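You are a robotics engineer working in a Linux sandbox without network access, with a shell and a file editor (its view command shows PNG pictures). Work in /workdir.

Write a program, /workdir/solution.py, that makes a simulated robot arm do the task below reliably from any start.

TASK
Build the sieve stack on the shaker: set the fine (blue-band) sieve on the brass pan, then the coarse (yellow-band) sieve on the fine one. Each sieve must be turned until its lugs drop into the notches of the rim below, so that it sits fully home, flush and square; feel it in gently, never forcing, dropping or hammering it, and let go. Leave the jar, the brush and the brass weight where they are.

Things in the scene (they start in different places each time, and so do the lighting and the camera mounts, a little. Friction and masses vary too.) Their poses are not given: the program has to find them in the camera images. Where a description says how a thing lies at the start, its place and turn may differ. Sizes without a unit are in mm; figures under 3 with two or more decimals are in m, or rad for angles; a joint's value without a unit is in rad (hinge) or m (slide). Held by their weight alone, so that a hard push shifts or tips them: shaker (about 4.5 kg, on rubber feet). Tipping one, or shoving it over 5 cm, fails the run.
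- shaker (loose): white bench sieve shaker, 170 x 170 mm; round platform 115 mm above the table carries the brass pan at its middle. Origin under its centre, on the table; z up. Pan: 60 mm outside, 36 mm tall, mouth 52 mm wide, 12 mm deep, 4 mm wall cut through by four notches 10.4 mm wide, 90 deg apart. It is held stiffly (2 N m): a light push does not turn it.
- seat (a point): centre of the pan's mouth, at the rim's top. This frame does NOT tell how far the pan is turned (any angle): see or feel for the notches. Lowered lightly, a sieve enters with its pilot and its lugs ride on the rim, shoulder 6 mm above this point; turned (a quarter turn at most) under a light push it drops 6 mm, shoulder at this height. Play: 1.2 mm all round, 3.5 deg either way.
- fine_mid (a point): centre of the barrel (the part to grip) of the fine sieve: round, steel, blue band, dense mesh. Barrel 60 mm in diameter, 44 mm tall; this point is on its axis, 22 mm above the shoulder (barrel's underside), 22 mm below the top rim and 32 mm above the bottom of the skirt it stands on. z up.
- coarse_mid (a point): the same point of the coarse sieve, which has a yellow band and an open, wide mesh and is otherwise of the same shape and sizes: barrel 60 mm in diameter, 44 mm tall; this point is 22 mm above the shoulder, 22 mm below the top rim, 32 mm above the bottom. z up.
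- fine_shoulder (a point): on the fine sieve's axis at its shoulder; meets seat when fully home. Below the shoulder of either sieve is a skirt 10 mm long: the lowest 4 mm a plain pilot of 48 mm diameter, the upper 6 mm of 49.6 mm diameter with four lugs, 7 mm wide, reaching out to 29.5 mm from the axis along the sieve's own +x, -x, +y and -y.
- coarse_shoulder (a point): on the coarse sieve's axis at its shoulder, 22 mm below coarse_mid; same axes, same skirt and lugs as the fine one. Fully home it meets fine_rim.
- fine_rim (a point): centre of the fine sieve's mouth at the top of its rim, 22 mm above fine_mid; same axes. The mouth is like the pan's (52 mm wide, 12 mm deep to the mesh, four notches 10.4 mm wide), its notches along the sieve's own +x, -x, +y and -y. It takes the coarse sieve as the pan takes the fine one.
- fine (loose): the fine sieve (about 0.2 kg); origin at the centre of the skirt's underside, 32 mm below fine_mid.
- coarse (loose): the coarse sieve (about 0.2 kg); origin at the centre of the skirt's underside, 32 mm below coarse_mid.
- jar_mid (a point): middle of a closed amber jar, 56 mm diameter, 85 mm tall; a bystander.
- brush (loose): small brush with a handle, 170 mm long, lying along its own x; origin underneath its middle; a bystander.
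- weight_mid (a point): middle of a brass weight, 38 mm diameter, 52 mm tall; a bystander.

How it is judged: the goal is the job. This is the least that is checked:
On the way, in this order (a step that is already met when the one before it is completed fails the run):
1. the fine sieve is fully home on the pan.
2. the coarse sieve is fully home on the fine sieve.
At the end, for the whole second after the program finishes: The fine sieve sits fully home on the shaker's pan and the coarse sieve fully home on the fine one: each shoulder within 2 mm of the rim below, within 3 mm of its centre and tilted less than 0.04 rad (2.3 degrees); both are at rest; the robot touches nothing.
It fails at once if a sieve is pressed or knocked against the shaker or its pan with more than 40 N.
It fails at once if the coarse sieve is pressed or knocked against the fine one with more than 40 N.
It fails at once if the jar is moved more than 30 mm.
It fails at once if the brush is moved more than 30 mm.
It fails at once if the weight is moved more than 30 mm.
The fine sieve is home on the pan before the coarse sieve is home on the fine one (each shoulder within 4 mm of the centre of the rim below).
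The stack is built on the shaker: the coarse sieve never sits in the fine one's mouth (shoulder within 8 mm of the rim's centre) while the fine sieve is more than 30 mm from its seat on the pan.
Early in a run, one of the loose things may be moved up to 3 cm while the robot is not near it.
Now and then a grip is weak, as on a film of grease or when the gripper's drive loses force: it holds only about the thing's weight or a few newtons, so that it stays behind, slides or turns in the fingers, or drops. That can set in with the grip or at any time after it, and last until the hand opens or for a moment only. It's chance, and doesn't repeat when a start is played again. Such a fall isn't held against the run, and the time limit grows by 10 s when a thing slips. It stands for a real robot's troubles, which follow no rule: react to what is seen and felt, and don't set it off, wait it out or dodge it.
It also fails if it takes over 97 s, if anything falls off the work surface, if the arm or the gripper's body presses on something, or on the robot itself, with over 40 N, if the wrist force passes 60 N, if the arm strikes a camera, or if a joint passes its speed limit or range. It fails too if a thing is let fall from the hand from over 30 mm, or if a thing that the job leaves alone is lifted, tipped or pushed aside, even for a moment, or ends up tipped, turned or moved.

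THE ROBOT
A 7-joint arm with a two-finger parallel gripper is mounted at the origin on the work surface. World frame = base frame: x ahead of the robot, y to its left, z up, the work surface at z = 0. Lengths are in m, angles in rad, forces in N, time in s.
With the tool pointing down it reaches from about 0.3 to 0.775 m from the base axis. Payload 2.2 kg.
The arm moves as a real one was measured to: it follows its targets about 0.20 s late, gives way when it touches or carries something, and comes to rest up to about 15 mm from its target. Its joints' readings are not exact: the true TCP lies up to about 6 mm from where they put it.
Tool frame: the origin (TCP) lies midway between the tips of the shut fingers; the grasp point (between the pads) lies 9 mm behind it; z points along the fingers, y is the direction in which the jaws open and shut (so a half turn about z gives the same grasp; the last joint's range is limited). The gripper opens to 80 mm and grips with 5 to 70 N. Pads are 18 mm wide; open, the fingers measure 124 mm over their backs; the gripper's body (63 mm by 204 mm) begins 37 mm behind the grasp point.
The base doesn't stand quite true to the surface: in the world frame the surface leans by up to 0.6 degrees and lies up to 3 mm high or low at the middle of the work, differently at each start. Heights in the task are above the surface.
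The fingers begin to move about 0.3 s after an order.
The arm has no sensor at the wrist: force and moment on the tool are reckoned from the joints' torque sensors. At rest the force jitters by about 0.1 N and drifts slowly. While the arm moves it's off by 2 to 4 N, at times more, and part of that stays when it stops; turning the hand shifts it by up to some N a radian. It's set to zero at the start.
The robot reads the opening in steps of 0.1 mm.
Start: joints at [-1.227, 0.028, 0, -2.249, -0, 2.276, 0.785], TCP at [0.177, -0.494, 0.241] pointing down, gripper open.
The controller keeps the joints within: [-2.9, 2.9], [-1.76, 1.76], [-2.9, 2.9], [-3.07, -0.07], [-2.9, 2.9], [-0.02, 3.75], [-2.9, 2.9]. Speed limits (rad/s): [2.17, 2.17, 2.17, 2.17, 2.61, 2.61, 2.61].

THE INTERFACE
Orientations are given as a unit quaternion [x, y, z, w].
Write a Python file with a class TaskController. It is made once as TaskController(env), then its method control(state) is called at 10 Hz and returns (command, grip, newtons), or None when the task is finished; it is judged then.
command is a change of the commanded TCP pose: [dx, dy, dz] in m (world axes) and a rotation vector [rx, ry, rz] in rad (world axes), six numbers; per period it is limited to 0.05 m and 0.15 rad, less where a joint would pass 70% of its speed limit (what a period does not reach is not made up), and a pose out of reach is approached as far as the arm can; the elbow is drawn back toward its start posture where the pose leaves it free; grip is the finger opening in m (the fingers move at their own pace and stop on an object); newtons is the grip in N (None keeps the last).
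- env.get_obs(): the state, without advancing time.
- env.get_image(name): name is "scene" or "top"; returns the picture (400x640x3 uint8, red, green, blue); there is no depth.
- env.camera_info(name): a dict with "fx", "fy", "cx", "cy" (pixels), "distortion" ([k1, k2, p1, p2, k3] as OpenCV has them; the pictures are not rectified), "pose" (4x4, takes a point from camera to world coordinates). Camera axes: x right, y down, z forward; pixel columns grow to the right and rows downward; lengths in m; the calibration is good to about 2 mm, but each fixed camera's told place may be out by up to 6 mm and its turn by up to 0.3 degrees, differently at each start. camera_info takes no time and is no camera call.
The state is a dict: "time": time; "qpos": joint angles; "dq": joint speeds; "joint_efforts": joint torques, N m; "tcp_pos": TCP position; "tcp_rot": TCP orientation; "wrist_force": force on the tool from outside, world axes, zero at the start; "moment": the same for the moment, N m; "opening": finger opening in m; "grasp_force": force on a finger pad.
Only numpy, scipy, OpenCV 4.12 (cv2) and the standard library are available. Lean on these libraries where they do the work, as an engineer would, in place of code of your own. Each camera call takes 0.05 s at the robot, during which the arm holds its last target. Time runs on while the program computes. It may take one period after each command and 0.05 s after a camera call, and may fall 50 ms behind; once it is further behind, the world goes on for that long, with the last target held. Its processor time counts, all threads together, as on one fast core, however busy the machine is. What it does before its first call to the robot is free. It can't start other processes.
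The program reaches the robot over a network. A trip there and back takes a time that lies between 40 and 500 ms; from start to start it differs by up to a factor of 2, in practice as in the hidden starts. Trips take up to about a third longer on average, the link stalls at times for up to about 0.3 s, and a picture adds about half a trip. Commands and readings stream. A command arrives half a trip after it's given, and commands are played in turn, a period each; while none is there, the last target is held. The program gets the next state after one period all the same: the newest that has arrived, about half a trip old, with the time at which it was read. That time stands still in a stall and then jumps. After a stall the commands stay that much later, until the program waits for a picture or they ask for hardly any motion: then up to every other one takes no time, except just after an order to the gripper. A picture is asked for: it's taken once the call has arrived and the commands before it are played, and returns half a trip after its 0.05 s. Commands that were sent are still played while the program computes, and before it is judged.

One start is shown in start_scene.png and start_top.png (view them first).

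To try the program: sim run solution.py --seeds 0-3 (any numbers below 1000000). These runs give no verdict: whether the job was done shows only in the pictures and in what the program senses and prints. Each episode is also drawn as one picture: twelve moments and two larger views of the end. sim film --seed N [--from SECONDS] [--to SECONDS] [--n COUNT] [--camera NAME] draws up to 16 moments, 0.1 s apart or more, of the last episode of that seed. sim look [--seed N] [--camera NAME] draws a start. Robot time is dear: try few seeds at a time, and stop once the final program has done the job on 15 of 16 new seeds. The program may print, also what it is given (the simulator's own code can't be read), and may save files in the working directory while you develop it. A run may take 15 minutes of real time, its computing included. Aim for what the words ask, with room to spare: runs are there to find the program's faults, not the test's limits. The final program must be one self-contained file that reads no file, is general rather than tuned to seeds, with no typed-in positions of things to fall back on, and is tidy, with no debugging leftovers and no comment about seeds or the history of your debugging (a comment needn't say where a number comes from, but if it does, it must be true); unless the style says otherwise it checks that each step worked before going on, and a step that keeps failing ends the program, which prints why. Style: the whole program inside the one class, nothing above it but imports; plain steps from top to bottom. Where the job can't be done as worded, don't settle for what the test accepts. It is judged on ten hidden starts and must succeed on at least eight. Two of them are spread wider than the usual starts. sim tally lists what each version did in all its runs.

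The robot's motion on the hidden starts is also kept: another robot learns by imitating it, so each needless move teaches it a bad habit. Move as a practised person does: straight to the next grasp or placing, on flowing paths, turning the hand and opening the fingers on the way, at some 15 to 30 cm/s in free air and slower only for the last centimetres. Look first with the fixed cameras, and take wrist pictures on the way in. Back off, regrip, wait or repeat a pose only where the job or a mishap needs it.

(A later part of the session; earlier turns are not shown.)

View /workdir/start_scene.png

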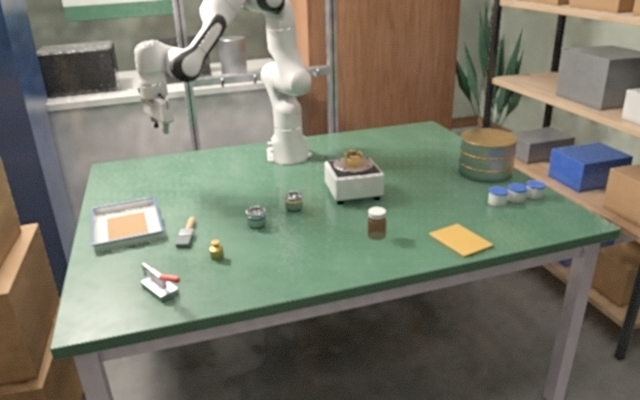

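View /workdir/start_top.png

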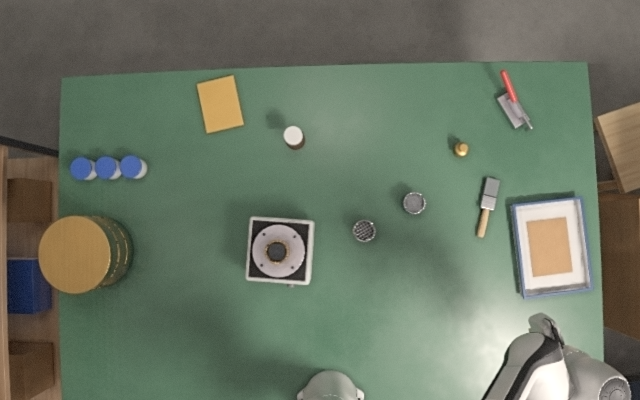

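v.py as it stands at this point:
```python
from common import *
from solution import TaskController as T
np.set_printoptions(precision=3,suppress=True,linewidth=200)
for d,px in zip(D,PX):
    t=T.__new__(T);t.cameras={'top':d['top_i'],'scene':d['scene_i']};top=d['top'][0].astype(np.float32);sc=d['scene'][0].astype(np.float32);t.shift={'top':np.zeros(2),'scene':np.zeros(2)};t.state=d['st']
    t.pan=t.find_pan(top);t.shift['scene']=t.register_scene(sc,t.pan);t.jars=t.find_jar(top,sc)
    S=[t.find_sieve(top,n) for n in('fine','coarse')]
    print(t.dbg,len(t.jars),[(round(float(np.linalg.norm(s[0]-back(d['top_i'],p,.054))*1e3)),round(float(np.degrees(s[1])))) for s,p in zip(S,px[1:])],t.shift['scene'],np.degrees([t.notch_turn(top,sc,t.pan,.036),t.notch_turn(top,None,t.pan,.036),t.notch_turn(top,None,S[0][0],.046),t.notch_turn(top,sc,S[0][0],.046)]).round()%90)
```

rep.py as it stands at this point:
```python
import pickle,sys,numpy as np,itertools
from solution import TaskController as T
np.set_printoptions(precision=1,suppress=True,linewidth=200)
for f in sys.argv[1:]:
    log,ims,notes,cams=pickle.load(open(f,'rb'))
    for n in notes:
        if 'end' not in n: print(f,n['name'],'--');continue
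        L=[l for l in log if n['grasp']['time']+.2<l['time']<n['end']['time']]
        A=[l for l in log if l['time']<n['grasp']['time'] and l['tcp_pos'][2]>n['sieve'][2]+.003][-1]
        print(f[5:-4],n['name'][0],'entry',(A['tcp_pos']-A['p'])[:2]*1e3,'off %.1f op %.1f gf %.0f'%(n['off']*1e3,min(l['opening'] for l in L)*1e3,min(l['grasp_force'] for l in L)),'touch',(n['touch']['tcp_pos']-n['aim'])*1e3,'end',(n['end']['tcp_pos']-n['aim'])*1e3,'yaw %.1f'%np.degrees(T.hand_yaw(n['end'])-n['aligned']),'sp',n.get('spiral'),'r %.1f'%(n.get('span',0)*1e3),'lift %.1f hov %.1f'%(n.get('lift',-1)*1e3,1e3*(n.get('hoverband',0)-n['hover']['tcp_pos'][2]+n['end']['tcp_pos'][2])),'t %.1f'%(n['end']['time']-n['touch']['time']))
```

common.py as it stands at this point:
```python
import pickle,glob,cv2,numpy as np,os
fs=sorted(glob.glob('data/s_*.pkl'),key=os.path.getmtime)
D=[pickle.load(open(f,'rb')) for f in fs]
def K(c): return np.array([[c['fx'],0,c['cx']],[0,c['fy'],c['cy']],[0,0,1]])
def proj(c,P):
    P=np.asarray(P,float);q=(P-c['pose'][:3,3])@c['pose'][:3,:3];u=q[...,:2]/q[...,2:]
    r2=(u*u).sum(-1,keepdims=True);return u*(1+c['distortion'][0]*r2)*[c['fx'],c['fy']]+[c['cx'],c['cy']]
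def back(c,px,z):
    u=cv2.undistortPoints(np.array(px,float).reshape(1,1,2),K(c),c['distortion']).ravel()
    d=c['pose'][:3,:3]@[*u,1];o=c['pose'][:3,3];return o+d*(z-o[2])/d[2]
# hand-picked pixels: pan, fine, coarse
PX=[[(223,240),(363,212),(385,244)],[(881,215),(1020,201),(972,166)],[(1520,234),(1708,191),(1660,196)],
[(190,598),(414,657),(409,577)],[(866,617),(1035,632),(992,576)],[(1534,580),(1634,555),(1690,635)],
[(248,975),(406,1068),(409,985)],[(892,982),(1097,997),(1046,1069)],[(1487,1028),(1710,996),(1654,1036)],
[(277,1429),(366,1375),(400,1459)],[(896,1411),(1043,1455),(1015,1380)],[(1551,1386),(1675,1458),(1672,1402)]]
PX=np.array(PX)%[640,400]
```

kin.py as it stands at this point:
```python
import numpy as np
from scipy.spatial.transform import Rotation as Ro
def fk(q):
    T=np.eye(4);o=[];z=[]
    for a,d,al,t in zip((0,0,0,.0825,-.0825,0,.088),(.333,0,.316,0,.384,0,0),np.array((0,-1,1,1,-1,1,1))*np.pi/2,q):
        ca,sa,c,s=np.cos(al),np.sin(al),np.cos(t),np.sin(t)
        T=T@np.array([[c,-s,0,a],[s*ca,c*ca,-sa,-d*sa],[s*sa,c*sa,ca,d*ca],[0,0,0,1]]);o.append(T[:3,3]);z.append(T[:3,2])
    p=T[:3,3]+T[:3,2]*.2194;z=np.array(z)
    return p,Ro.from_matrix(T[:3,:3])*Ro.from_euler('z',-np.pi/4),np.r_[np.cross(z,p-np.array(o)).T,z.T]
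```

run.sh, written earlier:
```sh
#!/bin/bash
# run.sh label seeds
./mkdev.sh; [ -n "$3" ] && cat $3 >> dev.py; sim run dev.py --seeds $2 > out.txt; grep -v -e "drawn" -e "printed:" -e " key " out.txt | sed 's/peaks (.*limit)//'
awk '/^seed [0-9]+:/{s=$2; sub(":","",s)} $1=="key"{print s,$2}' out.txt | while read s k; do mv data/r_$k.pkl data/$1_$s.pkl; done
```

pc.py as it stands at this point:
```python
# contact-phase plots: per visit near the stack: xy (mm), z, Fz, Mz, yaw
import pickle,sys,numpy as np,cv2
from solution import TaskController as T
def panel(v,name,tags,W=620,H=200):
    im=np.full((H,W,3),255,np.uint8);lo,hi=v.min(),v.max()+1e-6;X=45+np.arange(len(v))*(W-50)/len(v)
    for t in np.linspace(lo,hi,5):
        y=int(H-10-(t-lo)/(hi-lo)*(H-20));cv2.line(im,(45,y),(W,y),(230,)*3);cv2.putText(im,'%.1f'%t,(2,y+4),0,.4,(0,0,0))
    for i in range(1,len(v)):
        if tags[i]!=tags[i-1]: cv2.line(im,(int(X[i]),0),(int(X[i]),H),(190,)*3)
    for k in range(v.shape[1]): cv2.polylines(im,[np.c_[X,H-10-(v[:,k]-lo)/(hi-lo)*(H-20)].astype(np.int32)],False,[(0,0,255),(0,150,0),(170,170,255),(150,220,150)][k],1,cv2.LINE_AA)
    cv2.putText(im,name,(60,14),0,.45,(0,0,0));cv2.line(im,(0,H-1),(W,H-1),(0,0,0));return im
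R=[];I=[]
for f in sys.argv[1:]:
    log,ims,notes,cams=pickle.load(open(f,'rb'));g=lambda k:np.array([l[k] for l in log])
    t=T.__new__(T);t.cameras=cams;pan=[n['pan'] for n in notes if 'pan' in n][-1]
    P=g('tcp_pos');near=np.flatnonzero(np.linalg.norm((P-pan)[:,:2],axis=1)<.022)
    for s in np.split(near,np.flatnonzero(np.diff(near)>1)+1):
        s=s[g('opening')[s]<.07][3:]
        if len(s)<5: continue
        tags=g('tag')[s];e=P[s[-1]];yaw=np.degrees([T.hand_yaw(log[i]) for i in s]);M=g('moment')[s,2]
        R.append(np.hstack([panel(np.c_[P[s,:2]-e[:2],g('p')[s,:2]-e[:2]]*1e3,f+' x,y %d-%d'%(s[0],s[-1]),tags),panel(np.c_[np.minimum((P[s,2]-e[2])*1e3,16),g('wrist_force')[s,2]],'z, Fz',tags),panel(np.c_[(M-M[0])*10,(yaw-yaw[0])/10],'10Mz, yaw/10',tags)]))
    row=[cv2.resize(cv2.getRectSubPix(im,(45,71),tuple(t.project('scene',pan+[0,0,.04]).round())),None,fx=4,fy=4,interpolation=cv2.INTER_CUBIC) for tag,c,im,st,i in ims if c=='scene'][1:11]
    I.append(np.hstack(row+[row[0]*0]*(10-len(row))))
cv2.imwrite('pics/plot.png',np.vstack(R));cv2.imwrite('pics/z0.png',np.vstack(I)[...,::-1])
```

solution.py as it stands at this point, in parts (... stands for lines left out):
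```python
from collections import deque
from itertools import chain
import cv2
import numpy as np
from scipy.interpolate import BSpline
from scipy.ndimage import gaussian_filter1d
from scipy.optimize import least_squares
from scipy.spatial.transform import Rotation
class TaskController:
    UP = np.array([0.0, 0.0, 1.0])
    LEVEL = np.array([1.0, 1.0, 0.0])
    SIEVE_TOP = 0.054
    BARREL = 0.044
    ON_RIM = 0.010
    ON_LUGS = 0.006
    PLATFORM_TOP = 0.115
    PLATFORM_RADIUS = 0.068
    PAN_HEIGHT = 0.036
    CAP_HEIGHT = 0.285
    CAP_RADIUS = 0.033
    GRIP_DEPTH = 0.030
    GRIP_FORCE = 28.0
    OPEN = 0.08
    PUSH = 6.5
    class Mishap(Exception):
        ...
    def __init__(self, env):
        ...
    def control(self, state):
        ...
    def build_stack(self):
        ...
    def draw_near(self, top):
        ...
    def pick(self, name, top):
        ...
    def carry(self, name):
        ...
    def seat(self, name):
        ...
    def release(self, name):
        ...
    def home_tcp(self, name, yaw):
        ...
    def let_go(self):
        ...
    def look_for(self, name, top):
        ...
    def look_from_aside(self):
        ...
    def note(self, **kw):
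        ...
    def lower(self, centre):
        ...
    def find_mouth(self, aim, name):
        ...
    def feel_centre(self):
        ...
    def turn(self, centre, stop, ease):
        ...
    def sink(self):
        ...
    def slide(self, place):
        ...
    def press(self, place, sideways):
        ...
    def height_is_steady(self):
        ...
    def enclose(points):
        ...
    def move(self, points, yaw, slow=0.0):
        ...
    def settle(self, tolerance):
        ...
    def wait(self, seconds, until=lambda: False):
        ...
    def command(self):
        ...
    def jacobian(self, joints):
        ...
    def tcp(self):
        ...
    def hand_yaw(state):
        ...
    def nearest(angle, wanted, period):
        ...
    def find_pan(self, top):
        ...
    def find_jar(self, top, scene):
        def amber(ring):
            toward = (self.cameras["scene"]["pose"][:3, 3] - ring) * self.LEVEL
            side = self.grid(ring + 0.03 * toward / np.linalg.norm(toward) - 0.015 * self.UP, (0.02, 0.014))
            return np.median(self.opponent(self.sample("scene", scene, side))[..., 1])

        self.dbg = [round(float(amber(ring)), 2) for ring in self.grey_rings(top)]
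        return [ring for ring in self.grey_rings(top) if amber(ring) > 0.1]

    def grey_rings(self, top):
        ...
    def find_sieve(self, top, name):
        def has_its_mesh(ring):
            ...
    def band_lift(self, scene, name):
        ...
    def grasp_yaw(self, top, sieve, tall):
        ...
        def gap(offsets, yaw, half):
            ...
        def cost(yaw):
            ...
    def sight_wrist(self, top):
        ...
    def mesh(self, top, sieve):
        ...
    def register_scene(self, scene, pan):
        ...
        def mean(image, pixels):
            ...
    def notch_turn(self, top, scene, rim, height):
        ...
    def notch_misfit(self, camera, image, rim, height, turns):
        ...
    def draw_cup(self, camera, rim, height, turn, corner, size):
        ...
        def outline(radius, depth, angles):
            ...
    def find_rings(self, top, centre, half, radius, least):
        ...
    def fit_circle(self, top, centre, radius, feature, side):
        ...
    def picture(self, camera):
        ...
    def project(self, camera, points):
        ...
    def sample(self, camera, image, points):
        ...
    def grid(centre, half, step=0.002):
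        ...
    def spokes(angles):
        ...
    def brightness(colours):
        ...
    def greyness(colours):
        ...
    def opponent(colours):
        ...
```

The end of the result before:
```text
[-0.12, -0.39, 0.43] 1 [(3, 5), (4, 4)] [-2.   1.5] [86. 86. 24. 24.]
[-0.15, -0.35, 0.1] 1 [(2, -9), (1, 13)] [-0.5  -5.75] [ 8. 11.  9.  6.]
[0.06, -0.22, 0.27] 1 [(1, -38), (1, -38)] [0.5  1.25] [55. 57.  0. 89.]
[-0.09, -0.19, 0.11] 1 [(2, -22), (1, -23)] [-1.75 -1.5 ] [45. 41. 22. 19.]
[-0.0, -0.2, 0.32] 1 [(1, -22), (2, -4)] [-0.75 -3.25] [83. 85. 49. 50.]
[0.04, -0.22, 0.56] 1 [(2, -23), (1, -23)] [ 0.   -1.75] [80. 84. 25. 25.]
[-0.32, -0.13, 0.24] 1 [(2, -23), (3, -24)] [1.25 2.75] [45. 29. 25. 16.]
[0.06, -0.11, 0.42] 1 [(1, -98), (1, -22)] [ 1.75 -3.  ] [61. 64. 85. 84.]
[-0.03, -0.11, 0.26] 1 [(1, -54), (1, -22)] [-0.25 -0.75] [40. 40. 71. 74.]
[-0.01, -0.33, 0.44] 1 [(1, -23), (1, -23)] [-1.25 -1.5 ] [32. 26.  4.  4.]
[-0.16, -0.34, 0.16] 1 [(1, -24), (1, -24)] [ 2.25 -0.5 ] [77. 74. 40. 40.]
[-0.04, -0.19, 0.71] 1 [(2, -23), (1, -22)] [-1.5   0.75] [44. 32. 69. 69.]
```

```bash
cd /workdir; sed -i 's/toward) - 0.015 \* self.UP, (0.02, 0.014))/toward) - 0.025 * self.UP, (0.02, 0.014))/; s/if amber(ring) > 0.1\]/if amber(ring) > 0.02 and self.mesh(top, ring)[0] < 0.022]/' solution.py; python3 v.py | cut -c1-50; sed -i '/self.dbg/d' solution.py
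sed -i 's/t.cameras=cams;/t.cameras=cams;t.shift={"top":0,"scene":0};/' pc.py
./run.sh c 0,2,3,4; python3 rep.py data/c_*.pkl; python3 pc.py data/c_[0234].pkl
```

```text
[-0.27, -0.52, 0.37] 1 [(3, 5), (4, 4)] [-2.   1.5
[-0.29, -0.52, 0.0] 0 [(2, -9), (1, 13)] [-0.5  -5
[-0.08, -0.36, 0.07] 1 [(1, -38), (1, -38)] [0.5  
[-0.14, -0.43, 0.02] 1 [(2, -22), (1, -23)] [-1.75
[-0.1, -0.28, 0.24] 1 [(1, -22), (2, -4)] [-0.75 -
[0.03, -0.39, 0.34] 1 [(2, -23), (1, -23)] [ 0.   
[-0.38, -0.31, 0.15] 1 [(2, -23), (3, -24)] [1.25 
[0.05, -0.27, 0.3] 1 [(1, -98), (1, -22)] [ 1.75 -
[-0.12, -0.27, 0.18] 1 [(1, -54), (1, -22)] [-0.25
[-0.18, -0.42, 0.28] 1 [(1, -23), (1, -23)] [-1.25
[-0.26, -0.44, 0.11] 1 [(1, -24), (1, -24)] [ 2.25
[-0.21, -0.33, 0.47] 1 [(2, -23), (1, -22)] [-1.5 
seed 0: ran (29.37 s, 0.33 s of it while the program computed)
  : {'wrist_N': 7.72, 'joint_speed': 0.52}
    Both sieves are home.
seed 2: ran (54.58 s, 0.45 s of it while the program computed)
  : {'wrist_N': 8.53, 'joint_speed': 0.6}
    Trouble with the fine sieve: its lugs did not drop into the notches
    Stopped: the fine sieve is nowhere to be seen standing upright
seed 3: ran (33.26 s, 0.36 s of it while the program computed)
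  : {'wrist_N': 7.84, 'joint_speed': 0.37}
    Both sieves are home.
seed 4: ran (29.38 s, 0.38 s of it while the program computed)
  : {'wrist_N': 8.65, 'joint_speed': 0.28}
    Both sieves are home.
4 run
c_0 f entry [-2.2  2.1] off -2.5 op 59.5 gf 28 touch [ 0.6 -0.6 11.9] end [ 0.7 -3.3  2.5] yaw -0.4 sp 12 r 2.6 lift 0.5 hov 2.0 t 5.0
c_0 c entry [-3.  -0.9] off 0.9 op 59.5 gf 28 touch [0.8 0.7 4.5] end [-1.  -2.9  0.7] yaw -0.7 sp None r 0.0 lift -3.0 hov -0.0 t 2.0
c_1 f entry [-5.6  5.8] off 1.9 op 59.5 gf 28 touch [ 0.4  0.8 10.2] end [ 3.2 -3.7  0.7] yaw 2.1 sp 16 r 2.6 lift 2.5 hov 2.6 t 5.6
c_1 c entry [-1.8  1.9] off -0.2 op 59.5 gf 28 touch [ 0.2  0.9 -0.4] end [ 0.   0.8 -0.4] yaw -5.0 sp None r 0.0 lift -2.0 hov -2.1 t 0.7
data/c_2.pkl fine --
c_3 f entry [-2.   2.1] off -4.2 op 59.4 gf 28 touch [0.6 0.4 9.6] end [3.2 2.4 0.4] yaw 2.3 sp 18 r 2.7 lift -1.0 hov 0.7 t 6.2
c_3 c entry [-3.1 -0.1] off -1.5 op 59.5 gf 28 touch [1.4 0.9 9.7] end [-4.4  1.2 -0.2] yaw -4.4 sp 24 r 0.0 lift -3.0 hov -5.1 t 3.6
c_4 f entry [-2.1  1.5] off -1.9 op 59.5 gf 28 touch [ 1.4 -0.7  5.7] end [ 1.4 -3.  -0.1] yaw -2.5 sp None r 2.5 lift 1.0 hov 0.3 t 3.7
c_4 c entry [-3.9 -0.3] off 3.4 op 59.5 gf 28 touch [1.4 0.2 6.1] end [-0.7 -0.8  0.4] yaw 2.0 sp None r 0.0 lift -2.5 hov -1.6 t 2.4
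```

View /workdir/pics/plot.png

```bash
cd /workdir; cp $(ls -t pics/film_*_2.png | head -1) pics/f.png; python3 - <<'E'
import pickle,numpy as np
log,ims,n,c=pickle.load(open('data/c_2.pkl','rb'))
print([(round(l['opening']*1e3,1),round(l['grasp_force'],1)) for l in log[40:420:8]]);print({k:v for k,v in n[0].items() if not isinstance(v,dict)},n[0]['touch']['tcp_pos'],n[0]['hover']['tcp_pos'])
E
```

View /workdir/pics/f.png

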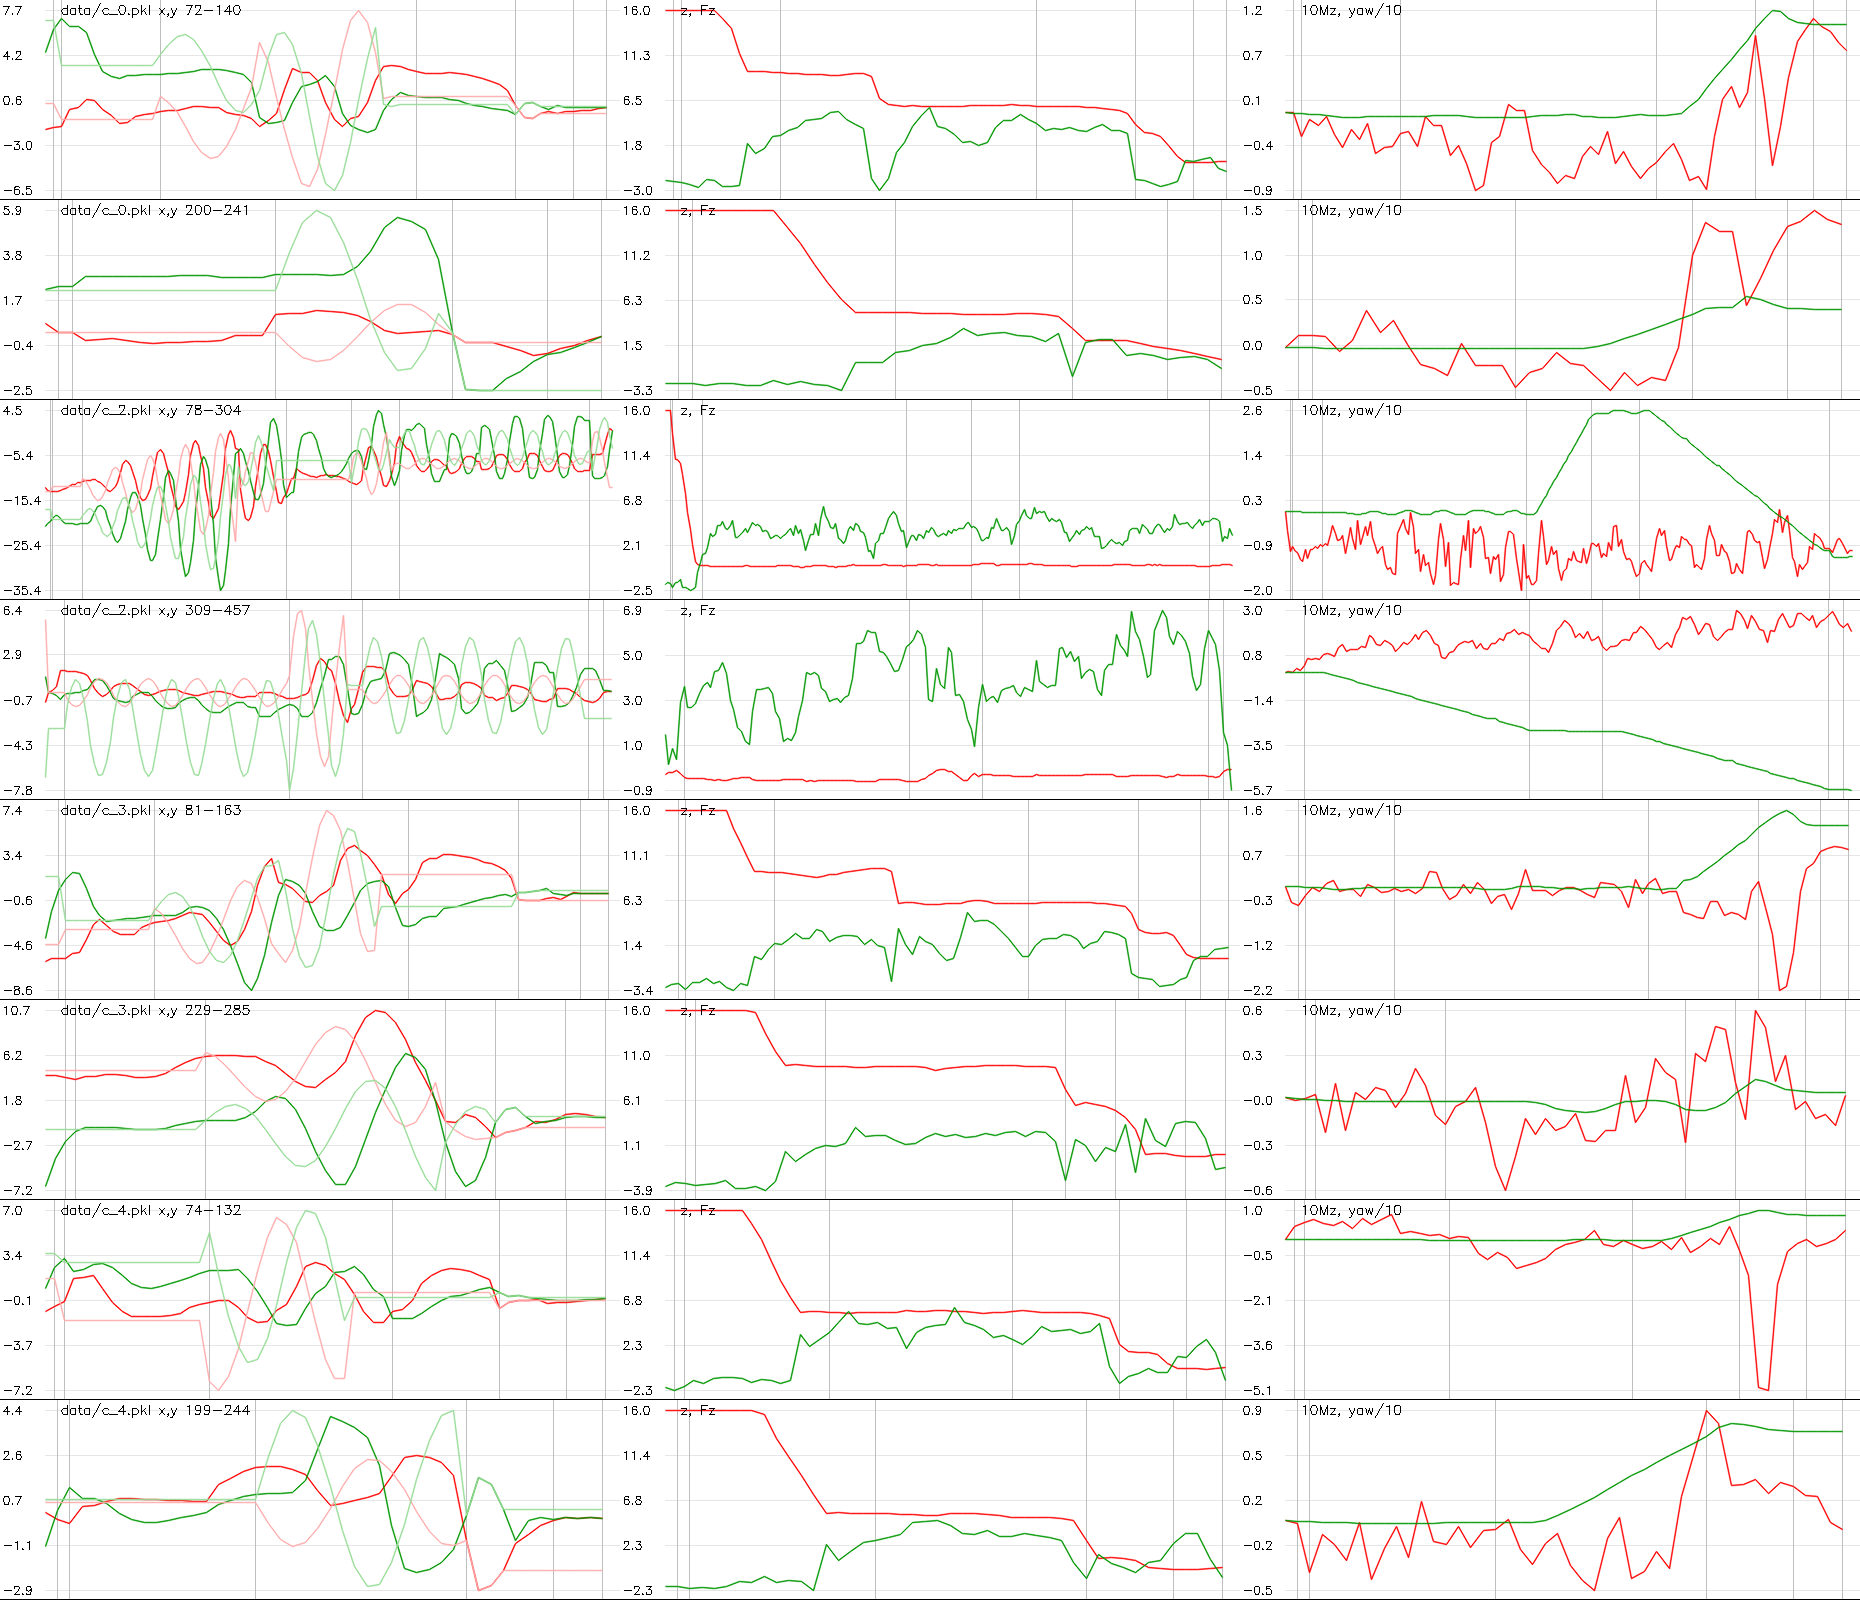

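```text
[(80.0, 0.0), (80.0, 0.0), (59.5, 28.0), (59.5, 28.0), (59.5, 28.0), (59.5, 28.0), (59.5, 28.0), (59.5, 28.0), (59.5, 28.0), (59.5, 28.0), (59.5, 28.0), (59.5, 28.0), (59.5, 28.0), (59.5, 28.0), (59.5, 28.0), (59.5, 28.0), (59.5, 28.0), (59.5, 28.0), (59.5, 28.0), (59.5, 28.0), (59.5, 28.0), (59.5, 28.0), (59.5, 28.0), (59.5, 28.0), (59.5, 28.0), (59.5, 28.0), (59.5, 28.0), (59.5, 28.0), (59.5, 28.0), (59.5, 28.0), (59.5, 28.0), (59.5, 28.0), (59.5, 28.0), (59.5, 28.0), (59.5, 28.0), (59.5, 28.0), (59.5, 28.0), (59.5, 28.0), (59.5, 28.0), (59.5, 28.0), (59.5, 28.0), (59.5, 28.0), (59.5, 28.0), (59.5, 28.0), (59.5, 28.0), (59.5, 28.0), (59.5, 28.0), (59.5, 28.0)]
{'name': 'fine', 'sieve': array([ 0.68593547, -0.10295014,  0.054     ]), 'pan': array([0.60023707, 0.16110724, 0.151     ]), 'shift': array([-0.25, -1.75]), 'off': np.float64(-0.004461138327939799), 'cap0': array([0.00673877, 0.00042866, 0.        ]), 'lugs': np.float64(0.4167042930375886), 'notches': np.float64(-0.17446888104496064), 'hoverband': np.float64(0.022000000000000037), 'cap1': array([0.00560986, 0.00275659, 0.        ]), 'aim': array([0.59876229, 0.15667647, 0.16623418]), 'aligned': np.float64(-0.19470063410414004), 'spiral': -62, 'span': 0.0026583130359649656} [0.5999696  0.1558608  0.17811935] [0.59774222 0.1575321  0.18895967]
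```

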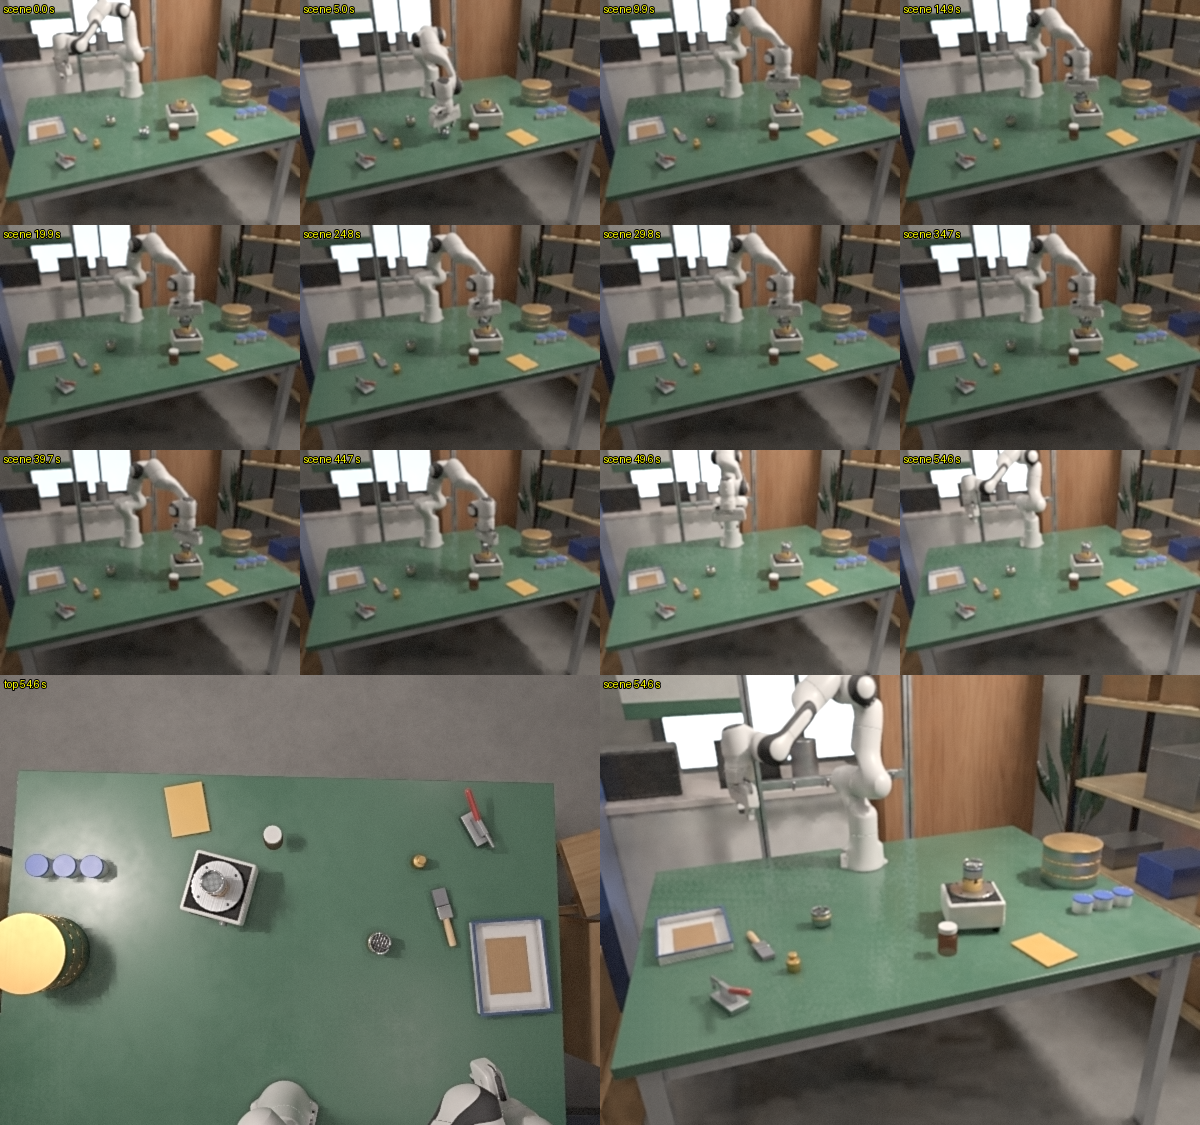

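```bash
cd /workdir; cat > mv.py <<'E'
from common import *
import sys
from solution import TaskController as T
np.set_printoptions(precision=1,suppress=True,linewidth=200)
for f in sys.argv[1:]:
    log,ims,n,c=pickle.load(open(f,'rb'));t=T.__new__(T);t.cameras=c;t.shift={'top':0,'scene':0};print(f)
    for tag,cam,im,st,i in [x for x in ims if x[1]=='top'][:6]:
        im=im.astype(np.float32)
        try: p=t.find_pan(im);t.pan=p
        except RuntimeError: p=np.zeros(3)
        print('  ',tag,st['time'],p[:2]*1e3,sorted((r[:2]*1e3).round().tolist() for r in t.grey_rings(im)))
E
python3 mv.py data/c_[0234].pkl data/b_2.pkl
```

```text
data/c_0.pkl
   build_stack 0.1333 [515.2 190.2] [[552.0, -170.0], [648.0, -42.0], [722.0, 58.0]]
   draw_near 2.8083 [515.2 190.2] [[552.0, -170.0], [648.0, -42.0], [722.0, 58.0]]
   pick 5.3 [515.2 190.2] [[648.0, -42.0], [722.0, 58.0]]
   carry 8.7083 [0. 0.] [[648.0, -42.0], [720.0, 58.0]]
   release 15.85 [0. 0.] [[648.0, -42.0], [722.0, 58.0]]
   pick 19.225 [515.3 190.2] [[722.0, 58.0]]
data/c_2.pkl
   build_stack 0.225 [600.2 161.1] [[464.0, -254.0], [686.0, -102.0], [760.0, 46.0]]
   draw_near 3.2417 [609.8 188.4] [[686.0, -102.0], [760.0, 46.0]]
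   pick 6.2083 [609.8 188.4] [[464.0, -254.0], [760.0, 46.0]]
   carry 9.35 [0. 0.] [[466.0, -256.0], [760.0, 46.0]]
   look_from_aside 49.5167 [609.7 188.3] [[760.0, 46.0]]
   look_from_aside 51.4083 [609.8 188.4] [[464.0, -254.0], [760.0, 46.0]]
data/c_3.pkl
   build_stack 0.125 [439.9 220. ] [[548.0, -146.0], [564.0, -278.0], [766.0, 100.0]]
   draw_near 2.4833 [439.9 220. ] [[548.0, -146.0], [564.0, -278.0], [766.0, 100.0]]
   pick 5.675 [439.9 220. ] [[766.0, 100.0]]
   carry 9.55 [0. 0.] [[548.0, -146.0], [766.0, 100.0]]
   release 18.1417 [0. 0.] [[548.0, -146.0], [766.0, 100.0]]
   pick 21.8833 [439.9 220. ] [[766.0, 100.0]]
data/c_4.pkl
   build_stack 0.1333 [504.9 253.6] [[472.0, -194.0], [624.0, -78.0], [728.0, 18.0]]
   draw_near 2.4 [504.9 253.6] [[472.0, -194.0], [624.0, -76.0], [728.0, 20.0]]
   pick 5.2083 [504.8 253.6] [[624.0, -76.0], [728.0, 20.0]]
   carry 8.8833 [0. 0.] [[624.0, -76.0], [728.0, 20.0]]
   release 15.1 [0. 0.] [[624.0, -76.0], [728.0, 20.0]]
   pick 18.9917 [504.9 253.5] [[728.0, 20.0]]
data/b_2.pkl
    0.225 [600.2 161.1] [[464.0, -254.0], [686.0, -102.0], [760.0, 46.0]]
   go 3.3 [609.8 188.5] [[686.0, -102.0], [760.0, 46.0]]
   close 6.0083 [609.8 188.5] [[464.0, -254.0], [760.0, 46.0]]
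   hover 9.4583 [0. 0.] [[466.0, -256.0], [760.0, 46.0]]
   open 18.5 [0. 0.] [[464.0, -256.0], [760.0, 46.0]]
   close 22.7583 [609.8 188.5] [[760.0, 46.0]]
```

```bash
cd /workdir; cat > idn.py <<'E'
from kin import *
import pickle,glob,sys
from scipy.optimize import least_squares
np.set_printoptions(precision=2,suppress=True,linewidth=200)
F=sys.argv[1:];R=[];C=[]
for f in F:
    log,ims,notes,_=pickle.load(open(f,'rb'));pics=[i[4] for i in ims]
    trip=(np.min([log[p+1]['time']-log[p]['time'] for p in pics if pics.count(p)==1 and p+1<len(log)])-.15)/1.5
    P=np.array([l['tcp_pos'] for l in log]);S=np.array([l['sent'] for l in log]);G=np.array([l['p'] for l in log])
    print(f,round(trip,2))
    for n in notes:
        if 'touch' not in n: continue
        t=np.array([l['time'] for l in log]);ig=np.searchsorted(t,n['grasp']['time']);it=np.searchsorted(t,n['touch']['time'])
        rad=P[ig,:2]/np.linalg.norm(P[ig,:2])
        print('   pick r=%.2f'%np.linalg.norm(P[ig,:2]),((P-G)[ig-14:ig+1:2,:2]@rad*1e3).round(1),'z',((P-G)[ig,2]*1e3).round(1),'trim',[round(float(log[i]['trim'][:2]@rad*1e3),1) for i in(ig-14,ig)],end='')
        rad=P[it,:2]/np.linalg.norm(P[it,:2]);B=np.array([rad,[-rad[1],rad[0]]])
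        I=[i for i in range(it,min(it+70,len(log))) if 'turn' in log[i]['tag']]
        print('  place',((P-G)[it-18:it+1:3,:2]@rad*1e3).round(1),'trim',B@log[it]['trim'][:2]*1e3,B@log[it]['trim'][3:5]*1e3,'turn',B@(P-G)[I[2:8],:2].mean(0)*1e3 if len(I)>8 else '')
E
python3 idn.py data/c_[0134].pkl data/b_?.pkl
cat > v.py <<'E'
from common import *
from solution import TaskController as T
np.set_printoptions(precision=1,suppress=True,linewidth=200)
for f in sorted(glob.glob('data/[bc]_?.pkl')):
    log,ims,n,c=pickle.load(open(f,'rb'));t=T.__new__(T);t.cameras=c;t.shift={'top':0,'scene':0}
    pan=t.find_pan([x for x in ims if x[1]=='top'][2][2].astype(np.float32))-.036*t.UP
    for tag,cam,im,st,i in [x for x in ims if x[1]=='top' and x[0] in('hover','carry')]:
        im=im.astype(np.float32);r=[len(t.find_rings(im,pan+[.02,-.015,0],(.12,.12),.068,th)) for th in(.15,.2,.25,.3)]
        q=t.find_rings(im,pan+[.02,-.015,0],(.12,.12),.068,.1)[0]
        print(f,r,(q-pan)*1e3,(t.fit_circle(im,q,.068,t.brightness,.006)-pan)*1e3)
for d in D:
    t=T.__new__(T);t.cameras={'top':d['top_i'],'scene':d['scene_i']};top=d['top'][0].astype(np.float32);sc=d['scene'][0].astype(np.float32);t.shift={'top':0,'scene':0}
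    t.pan=t.find_pan(top);t.shift['scene']=t.register_scene(sc,t.pan);o=[]
    for ring in t.grey_rings(top):
        if t.mesh(top,ring)[0]>.022: continue
        p=cv2.getRectSubPix(sc,(11,17),tuple(t.project('scene',ring-.025*t.UP)));o.append(round(float(np.percentile(t.opponent(p)[...,1],75)),2))
    print(o,end='')
E
python3 v.py
```

```text
data/c_0.pkl 0.09
   pick r=0.58 [-3.8 -2.7 -2.  -1.6 -1.2 -0.8  0.2  0.3] z -3.0 trim [-0.0, 0.2]  place [-10.9  -3.9   0.7   2.3  -0.   -0.   -1.6] trim [0.82 0.79] [ 0.82 -1.66] turn [ 1.82 -0.29]
   pick r=0.65 [-3.6 -2.4 -2.  -1.7 -1.2 -0.8 -0.1 -0. ] z -1.9 trim [0.2, 0.6]  place [ 1.8  0.1 -0.  -0.2 -0.2  0.1  1. ] trim [ 1.09 -0.53] [-0.19 -3.08] turn [ 1.13 -1.44]
data/c_1.pkl 0.07
   pick r=0.53 [-5.6 -5.2 -4.5 -2.4 -0.8 -0.8 -1.  -1. ] z -3.0 trim [-4.4, -1.0]  place [-9.2 -3.1 -0.9 -0.1  0.3  0.  -1.3] trim [ 0.39 -0.09] [-0.22 -3.56] turn [ 0.04 -1.5 ]
   pick r=0.47 [-3.1 -2.4 -2.  -1.7 -1.4 -0.9  0.   0.4] z -3.7 trim [-0.6, -0.2]  place [-0.4 -0.3 -0.8 -0.6  0.6  0.4  0. ] trim [ 0.15 -0.81] [-0.68 -1.32] turn 
data/c_3.pkl 0.08
   pick r=0.63 [-3.3 -2.7 -1.9 -1.4 -1.  -0.6  0.4  0.9] z -3.0 trim [0.0, -0.0]  place [-7.4 -2.5 -0.1  1.  -0.2 -0.3 -1.3] trim [ 0.26 -0.06] [-2.04 -0.6 ] turn [ 1.14 -1.17]
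   pick r=0.57 [-3.4 -2.6 -2.2 -1.9 -1.5 -0.9 -0.1  0.1] z -3.0 trim [-0.4, 0.1]  place [-5.  -1.8 -0.5 -0.3 -0.6  0.5 -0.4] trim [ 0.4  -0.44] [-1.07 -1.47] turn 
data/c_4.pkl 0.1
   pick r=0.52 [-2.5 -2.2 -1.4 -0.6 -0.7 -0.5  0.2  0.4] z -3.3 trim [0.0, 0.1]  place [-5.4  1.5  3.1  0.1 -0.6 -0.2  4.3] trim [0.6 1.6] [ 4.42 -0.15] turn [ 0.75 -1.04]
   pick r=0.63 [-3.3 -2.8 -2.6 -2.2 -1.7 -1.  -0.4 -0.3] z -2.2 trim [-0.7, 0.5]  place [-1.8 -0.6 -0.  -0.3 -0.3  0.5  1.4] trim [0.81 0.79] [-0.96 -0.08] turn [ 1.33 -0.95]
data/b_0.pkl 0.09
   pick r=0.58 [-3.2 -2.3 -1.7 -1.5 -1.  -0.3 -0.2  0. ] z -2.4 trim [0.0, 0.3]  place [-9.1 -3.6 -0.2  0.9 -0.6 -0.7 -0.9] trim [0.79 0.56] [ 0.75 -2.61] turn [ 1.18 -0.28]
   pick r=0.65 [-1.9 -1.5 -1.  -0.6 -0.7  0.3  0.3  0.4] z -2.2 trim [0.6, 0.7]  place [ 4.6 -0.4  0.7  0.  -0.3  0.6 -0.2] trim [ 0.88 -0.46] [ 1.56 -2.71] turn [0.01 0.33]
data/b_1.pkl 0.07
   pick r=0.53 [-2.9 -2.1 -1.6 -1.3 -0.9 -0.   0.2  0.4] z -3.2 trim [-0.0, 0.1]  place [-1.6 -0.6 -0.   0.6 -0.5  0.  -0.7] trim [0.57 1.02] [ 1.5  -3.21] turn [ 0.58 -0.3 ]
   pick r=0.47 [-2.9 -2.3 -1.9 -1.6 -1.3 -0.3  0.   0.4] z -3.8 trim [-0.6, -0.3]  place [-1.5 -1.1 -0.7  0.6 -0.2 -0.5 -1. ] trim [ 0.27 -0.43] [-2.5  -0.71] turn [-0.2 -1.3]
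data/b_2.pkl 0.12
   pick r=0.69 [-4.4 -2.2 -1.6 -1.7 -1.4 -0.1  0.1  0.5] z -2.5 trim [0.0, 0.4]  place [-0.9 -0.8 -0.7 -0.4  0.3 -0.2 -1.1] trim [0.69 1.71] [ 7.76 -0.87] turn [1.1  0.89]
   pick r=0.53 [-4.8 -2.4 -2.  -1.7 -1.2 -0.1  0.1  0.4] z -3.1 trim [-0.4, -0.0]  place [-17.9  -7.9  -1.3   0.   -0.5  -0.5  -1.7] trim [0.35 1.52] [ 4.8  -1.05] turn [0.75 1.24]
data/b_3.pkl 0.09
   pick r=0.63 [-3.1 -2.3 -1.6 -1.2 -0.8  0.2  0.6  1.2] z -3.0 trim [0.0, -0.1]  place [-1.4  0.1  0.7  0.1 -0.6 -0.5 -0.6] trim [ 0.38 -0.14] [-2.37 -0.52] turn [ 0.97 -1.62]
   pick r=0.57 [-3.2 -2.2 -1.8 -1.5 -1.1 -0.   0.1  0.4] z -3.1 trim [0.1, 0.3]  place [ 0.6  0.6  0.  -0.8 -0.4  0.7  0.1] trim [ 0.5  -0.44] [-0.97 -2.34] turn 
data/b_0.pkl [6, 1, 1, 1] [ 0. -3.  0.] [ 0.6 -0.6  0. ]
data/b_0.pkl [6, 1, 1, 1] [ 0. -1.  0.] [ 0.6 -0.7  0. ]
data/b_1.pkl [5, 1, 1, 1] [ 0. -1.  0.] [0.3 0.2 0. ]
data/b_1.pkl [5, 2, 1, 1] [ 2. -3.  0.] [ 1.5 -1.5  0. ]
data/b_2.pkl [8, 6, 1, 0] [ 84. 105.   0.] [ 82.2 103.8   0. ]
data/b_2.pkl [4, 2, 0, 0] [ 10. -33.   0.] [  8.1 -31.7   0. ]
data/b_3.pkl [3, 2, 2, 1] [ 0. -1.  0.] [-0.2 -0.1  0. ]
data/b_3.pkl [3, 3, 2, 1] [ 0. -1.  0.] [-0.4  0.5  0. ]
data/c_0.pkl [5, 1, 1, 1] [ 0. -3.  0.] [ 0.6 -0.6  0. ]
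data/c_0.pkl [5, 1, 1, 1] [ 0. -1.  0.] [ 0.2 -0.2  0. ]
data/c_1.pkl [5, 1, 1, 1] [ 0. -1.  0.] [0.2 0.1 0. ]
data/c_1.pkl [5, 2, 1, 1] [ 0. -1.  0.] [0.1 0.2 0. ]
data/c_2.pkl [7, 4, 1, 1] [70. 67.  0.] [66.6 65.7  0. ]
data/c_3.pkl [2, 2, 2, 1] [ 0. -1.  0.] [-0.1  0.2  0. ]
data/c_3.pkl [4, 3, 2, 1] [ 0. -1.  0.] [-0.5  0.8  0. ]
data/c_4.pkl [6, 2, 1, 1] [  4. -11.   0.] [ 2. -5.  0.]
data/c_4.pkl [4, 2, 1, 1] [ 0. -3.  0.] [ 0.6 -0.9  0. ]
[-0.06, 0.43][-0.11, 0.14][-0.01, 0.33][-0.06, 0.12][-0.02, 0.33][0.01, 0.59][-0.16, 0.25][-0.04, 0.46][0.05, 0.27][-0.05, 0.47][-0.13, 0.16][-0.03, 0.74]
```

```bash
cd /workdir; cat > v.py <<'E'
from common import *
from solution import TaskController as T
np.set_printoptions(precision=1,suppress=True,linewidth=200)
X=[];Y=[]
for f in sorted(glob.glob('data/[abc]_?.pkl')):
    log,ims,n,c=pickle.load(open(f,'rb'));t=T.__new__(T);t.cameras=c;t.shift={'top':0,'scene':0}
    tops=[x for x in ims if x[1]=='top'];pan=t.find_pan(tops[2][2].astype(np.float32));o=[]
    for x in tops[1:3]:
        t.state=x[3];t.sight_wrist(x[2].astype(np.float32));o.append((t.arm_to_view[:2],(t.jacobian(x[3]['qpos'])@x[3]['dq'])[:2]))
    S=[x for x in ims if x[1]=='scene'];s0=t.register_scene(S[0][2].astype(np.float32),t.find_pan(tops[0][2].astype(np.float32)))
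    print(f,(o[0][0]-o[1][0])*1e3,o[0][1]*1e3,[(t.register_scene(x[2].astype(np.float32),pan)-s0).tolist() for x in S[1:5]])
E
python3 v.py
```

```text
data/a_0.pkl [-1.2  0. ] [ -0.5 -10.7] [[0.0, 0.0], [0.0, 0.0], [-0.25, 0.0], [0.0, 0.0]]
data/a_1.pkl [-0.4 -0.2] [ 0.6 -8.9] [[0.0, -0.25], [0.0, -0.25], [0.0, -0.25], [-0.25, -0.25]]
data/a_2.pkl [-2.1 -0.8] [  5.4 -16.2] [[0.25, -0.25], [0.25, -0.25], [0.25, 0.0], [0.25, 0.0]]
data/a_3.pkl [-1.7 -0.2] [ -2.9 -13.2] [[0.0, 0.0], [0.0, 0.0], [0.0, 0.0], [0.0, 0.25]]
data/b_0.pkl [-0.9 -0. ] [ -0.4 -11. ] [[0.0, 0.0], [0.0, 0.0], [-0.25, 0.0], [0.0, 0.0]]
data/b_1.pkl [ 0.2 -0. ] [ -0.6 -10.1] [[0.0, -0.25], [0.0, -0.25], [0.0, -0.25], [0.0, 0.0]]
data/b_2.pkl [-1.9  0.1] [  3.7 -19.3] [[0.25, -0.25], [0.0, -0.25], [0.25, 0.0], [0.25, 0.0]]
data/b_3.pkl [-1.  -0.6] [ -3.5 -15.1] [[0.25, 0.0], [0.0, 0.0], [0.25, 0.0], [0.0, 0.0]]
data/c_0.pkl [-2.6 -1.2] [10.4 -3. ] [[0.0, 0.0], [0.0, 0.0], [0.0, 0.0], [0.0, 0.0]]
data/c_1.pkl [-2.7 -1.2] [12.1  0.2] [[0.0, -0.25], [0.0, -0.25], [0.0, 0.0], [0.0, 0.0]]
data/c_2.pkl [-3.8 -2.1] [21.4 -4.8] [[0.25, -0.25]]
data/c_3.pkl [-3.7 -2.2] [10.  -8.5] [[0.25, 0.0], [0.0, 0.0], [0.0, 0.0], [0.25, 0.0]]
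data/c_4.pkl [-1.8 -0.3] [15.9 -3.9] [[0.0, 0.0], [0.0, 0.0], [-0.25, 0.0], [-0.25, 0.0]]
```

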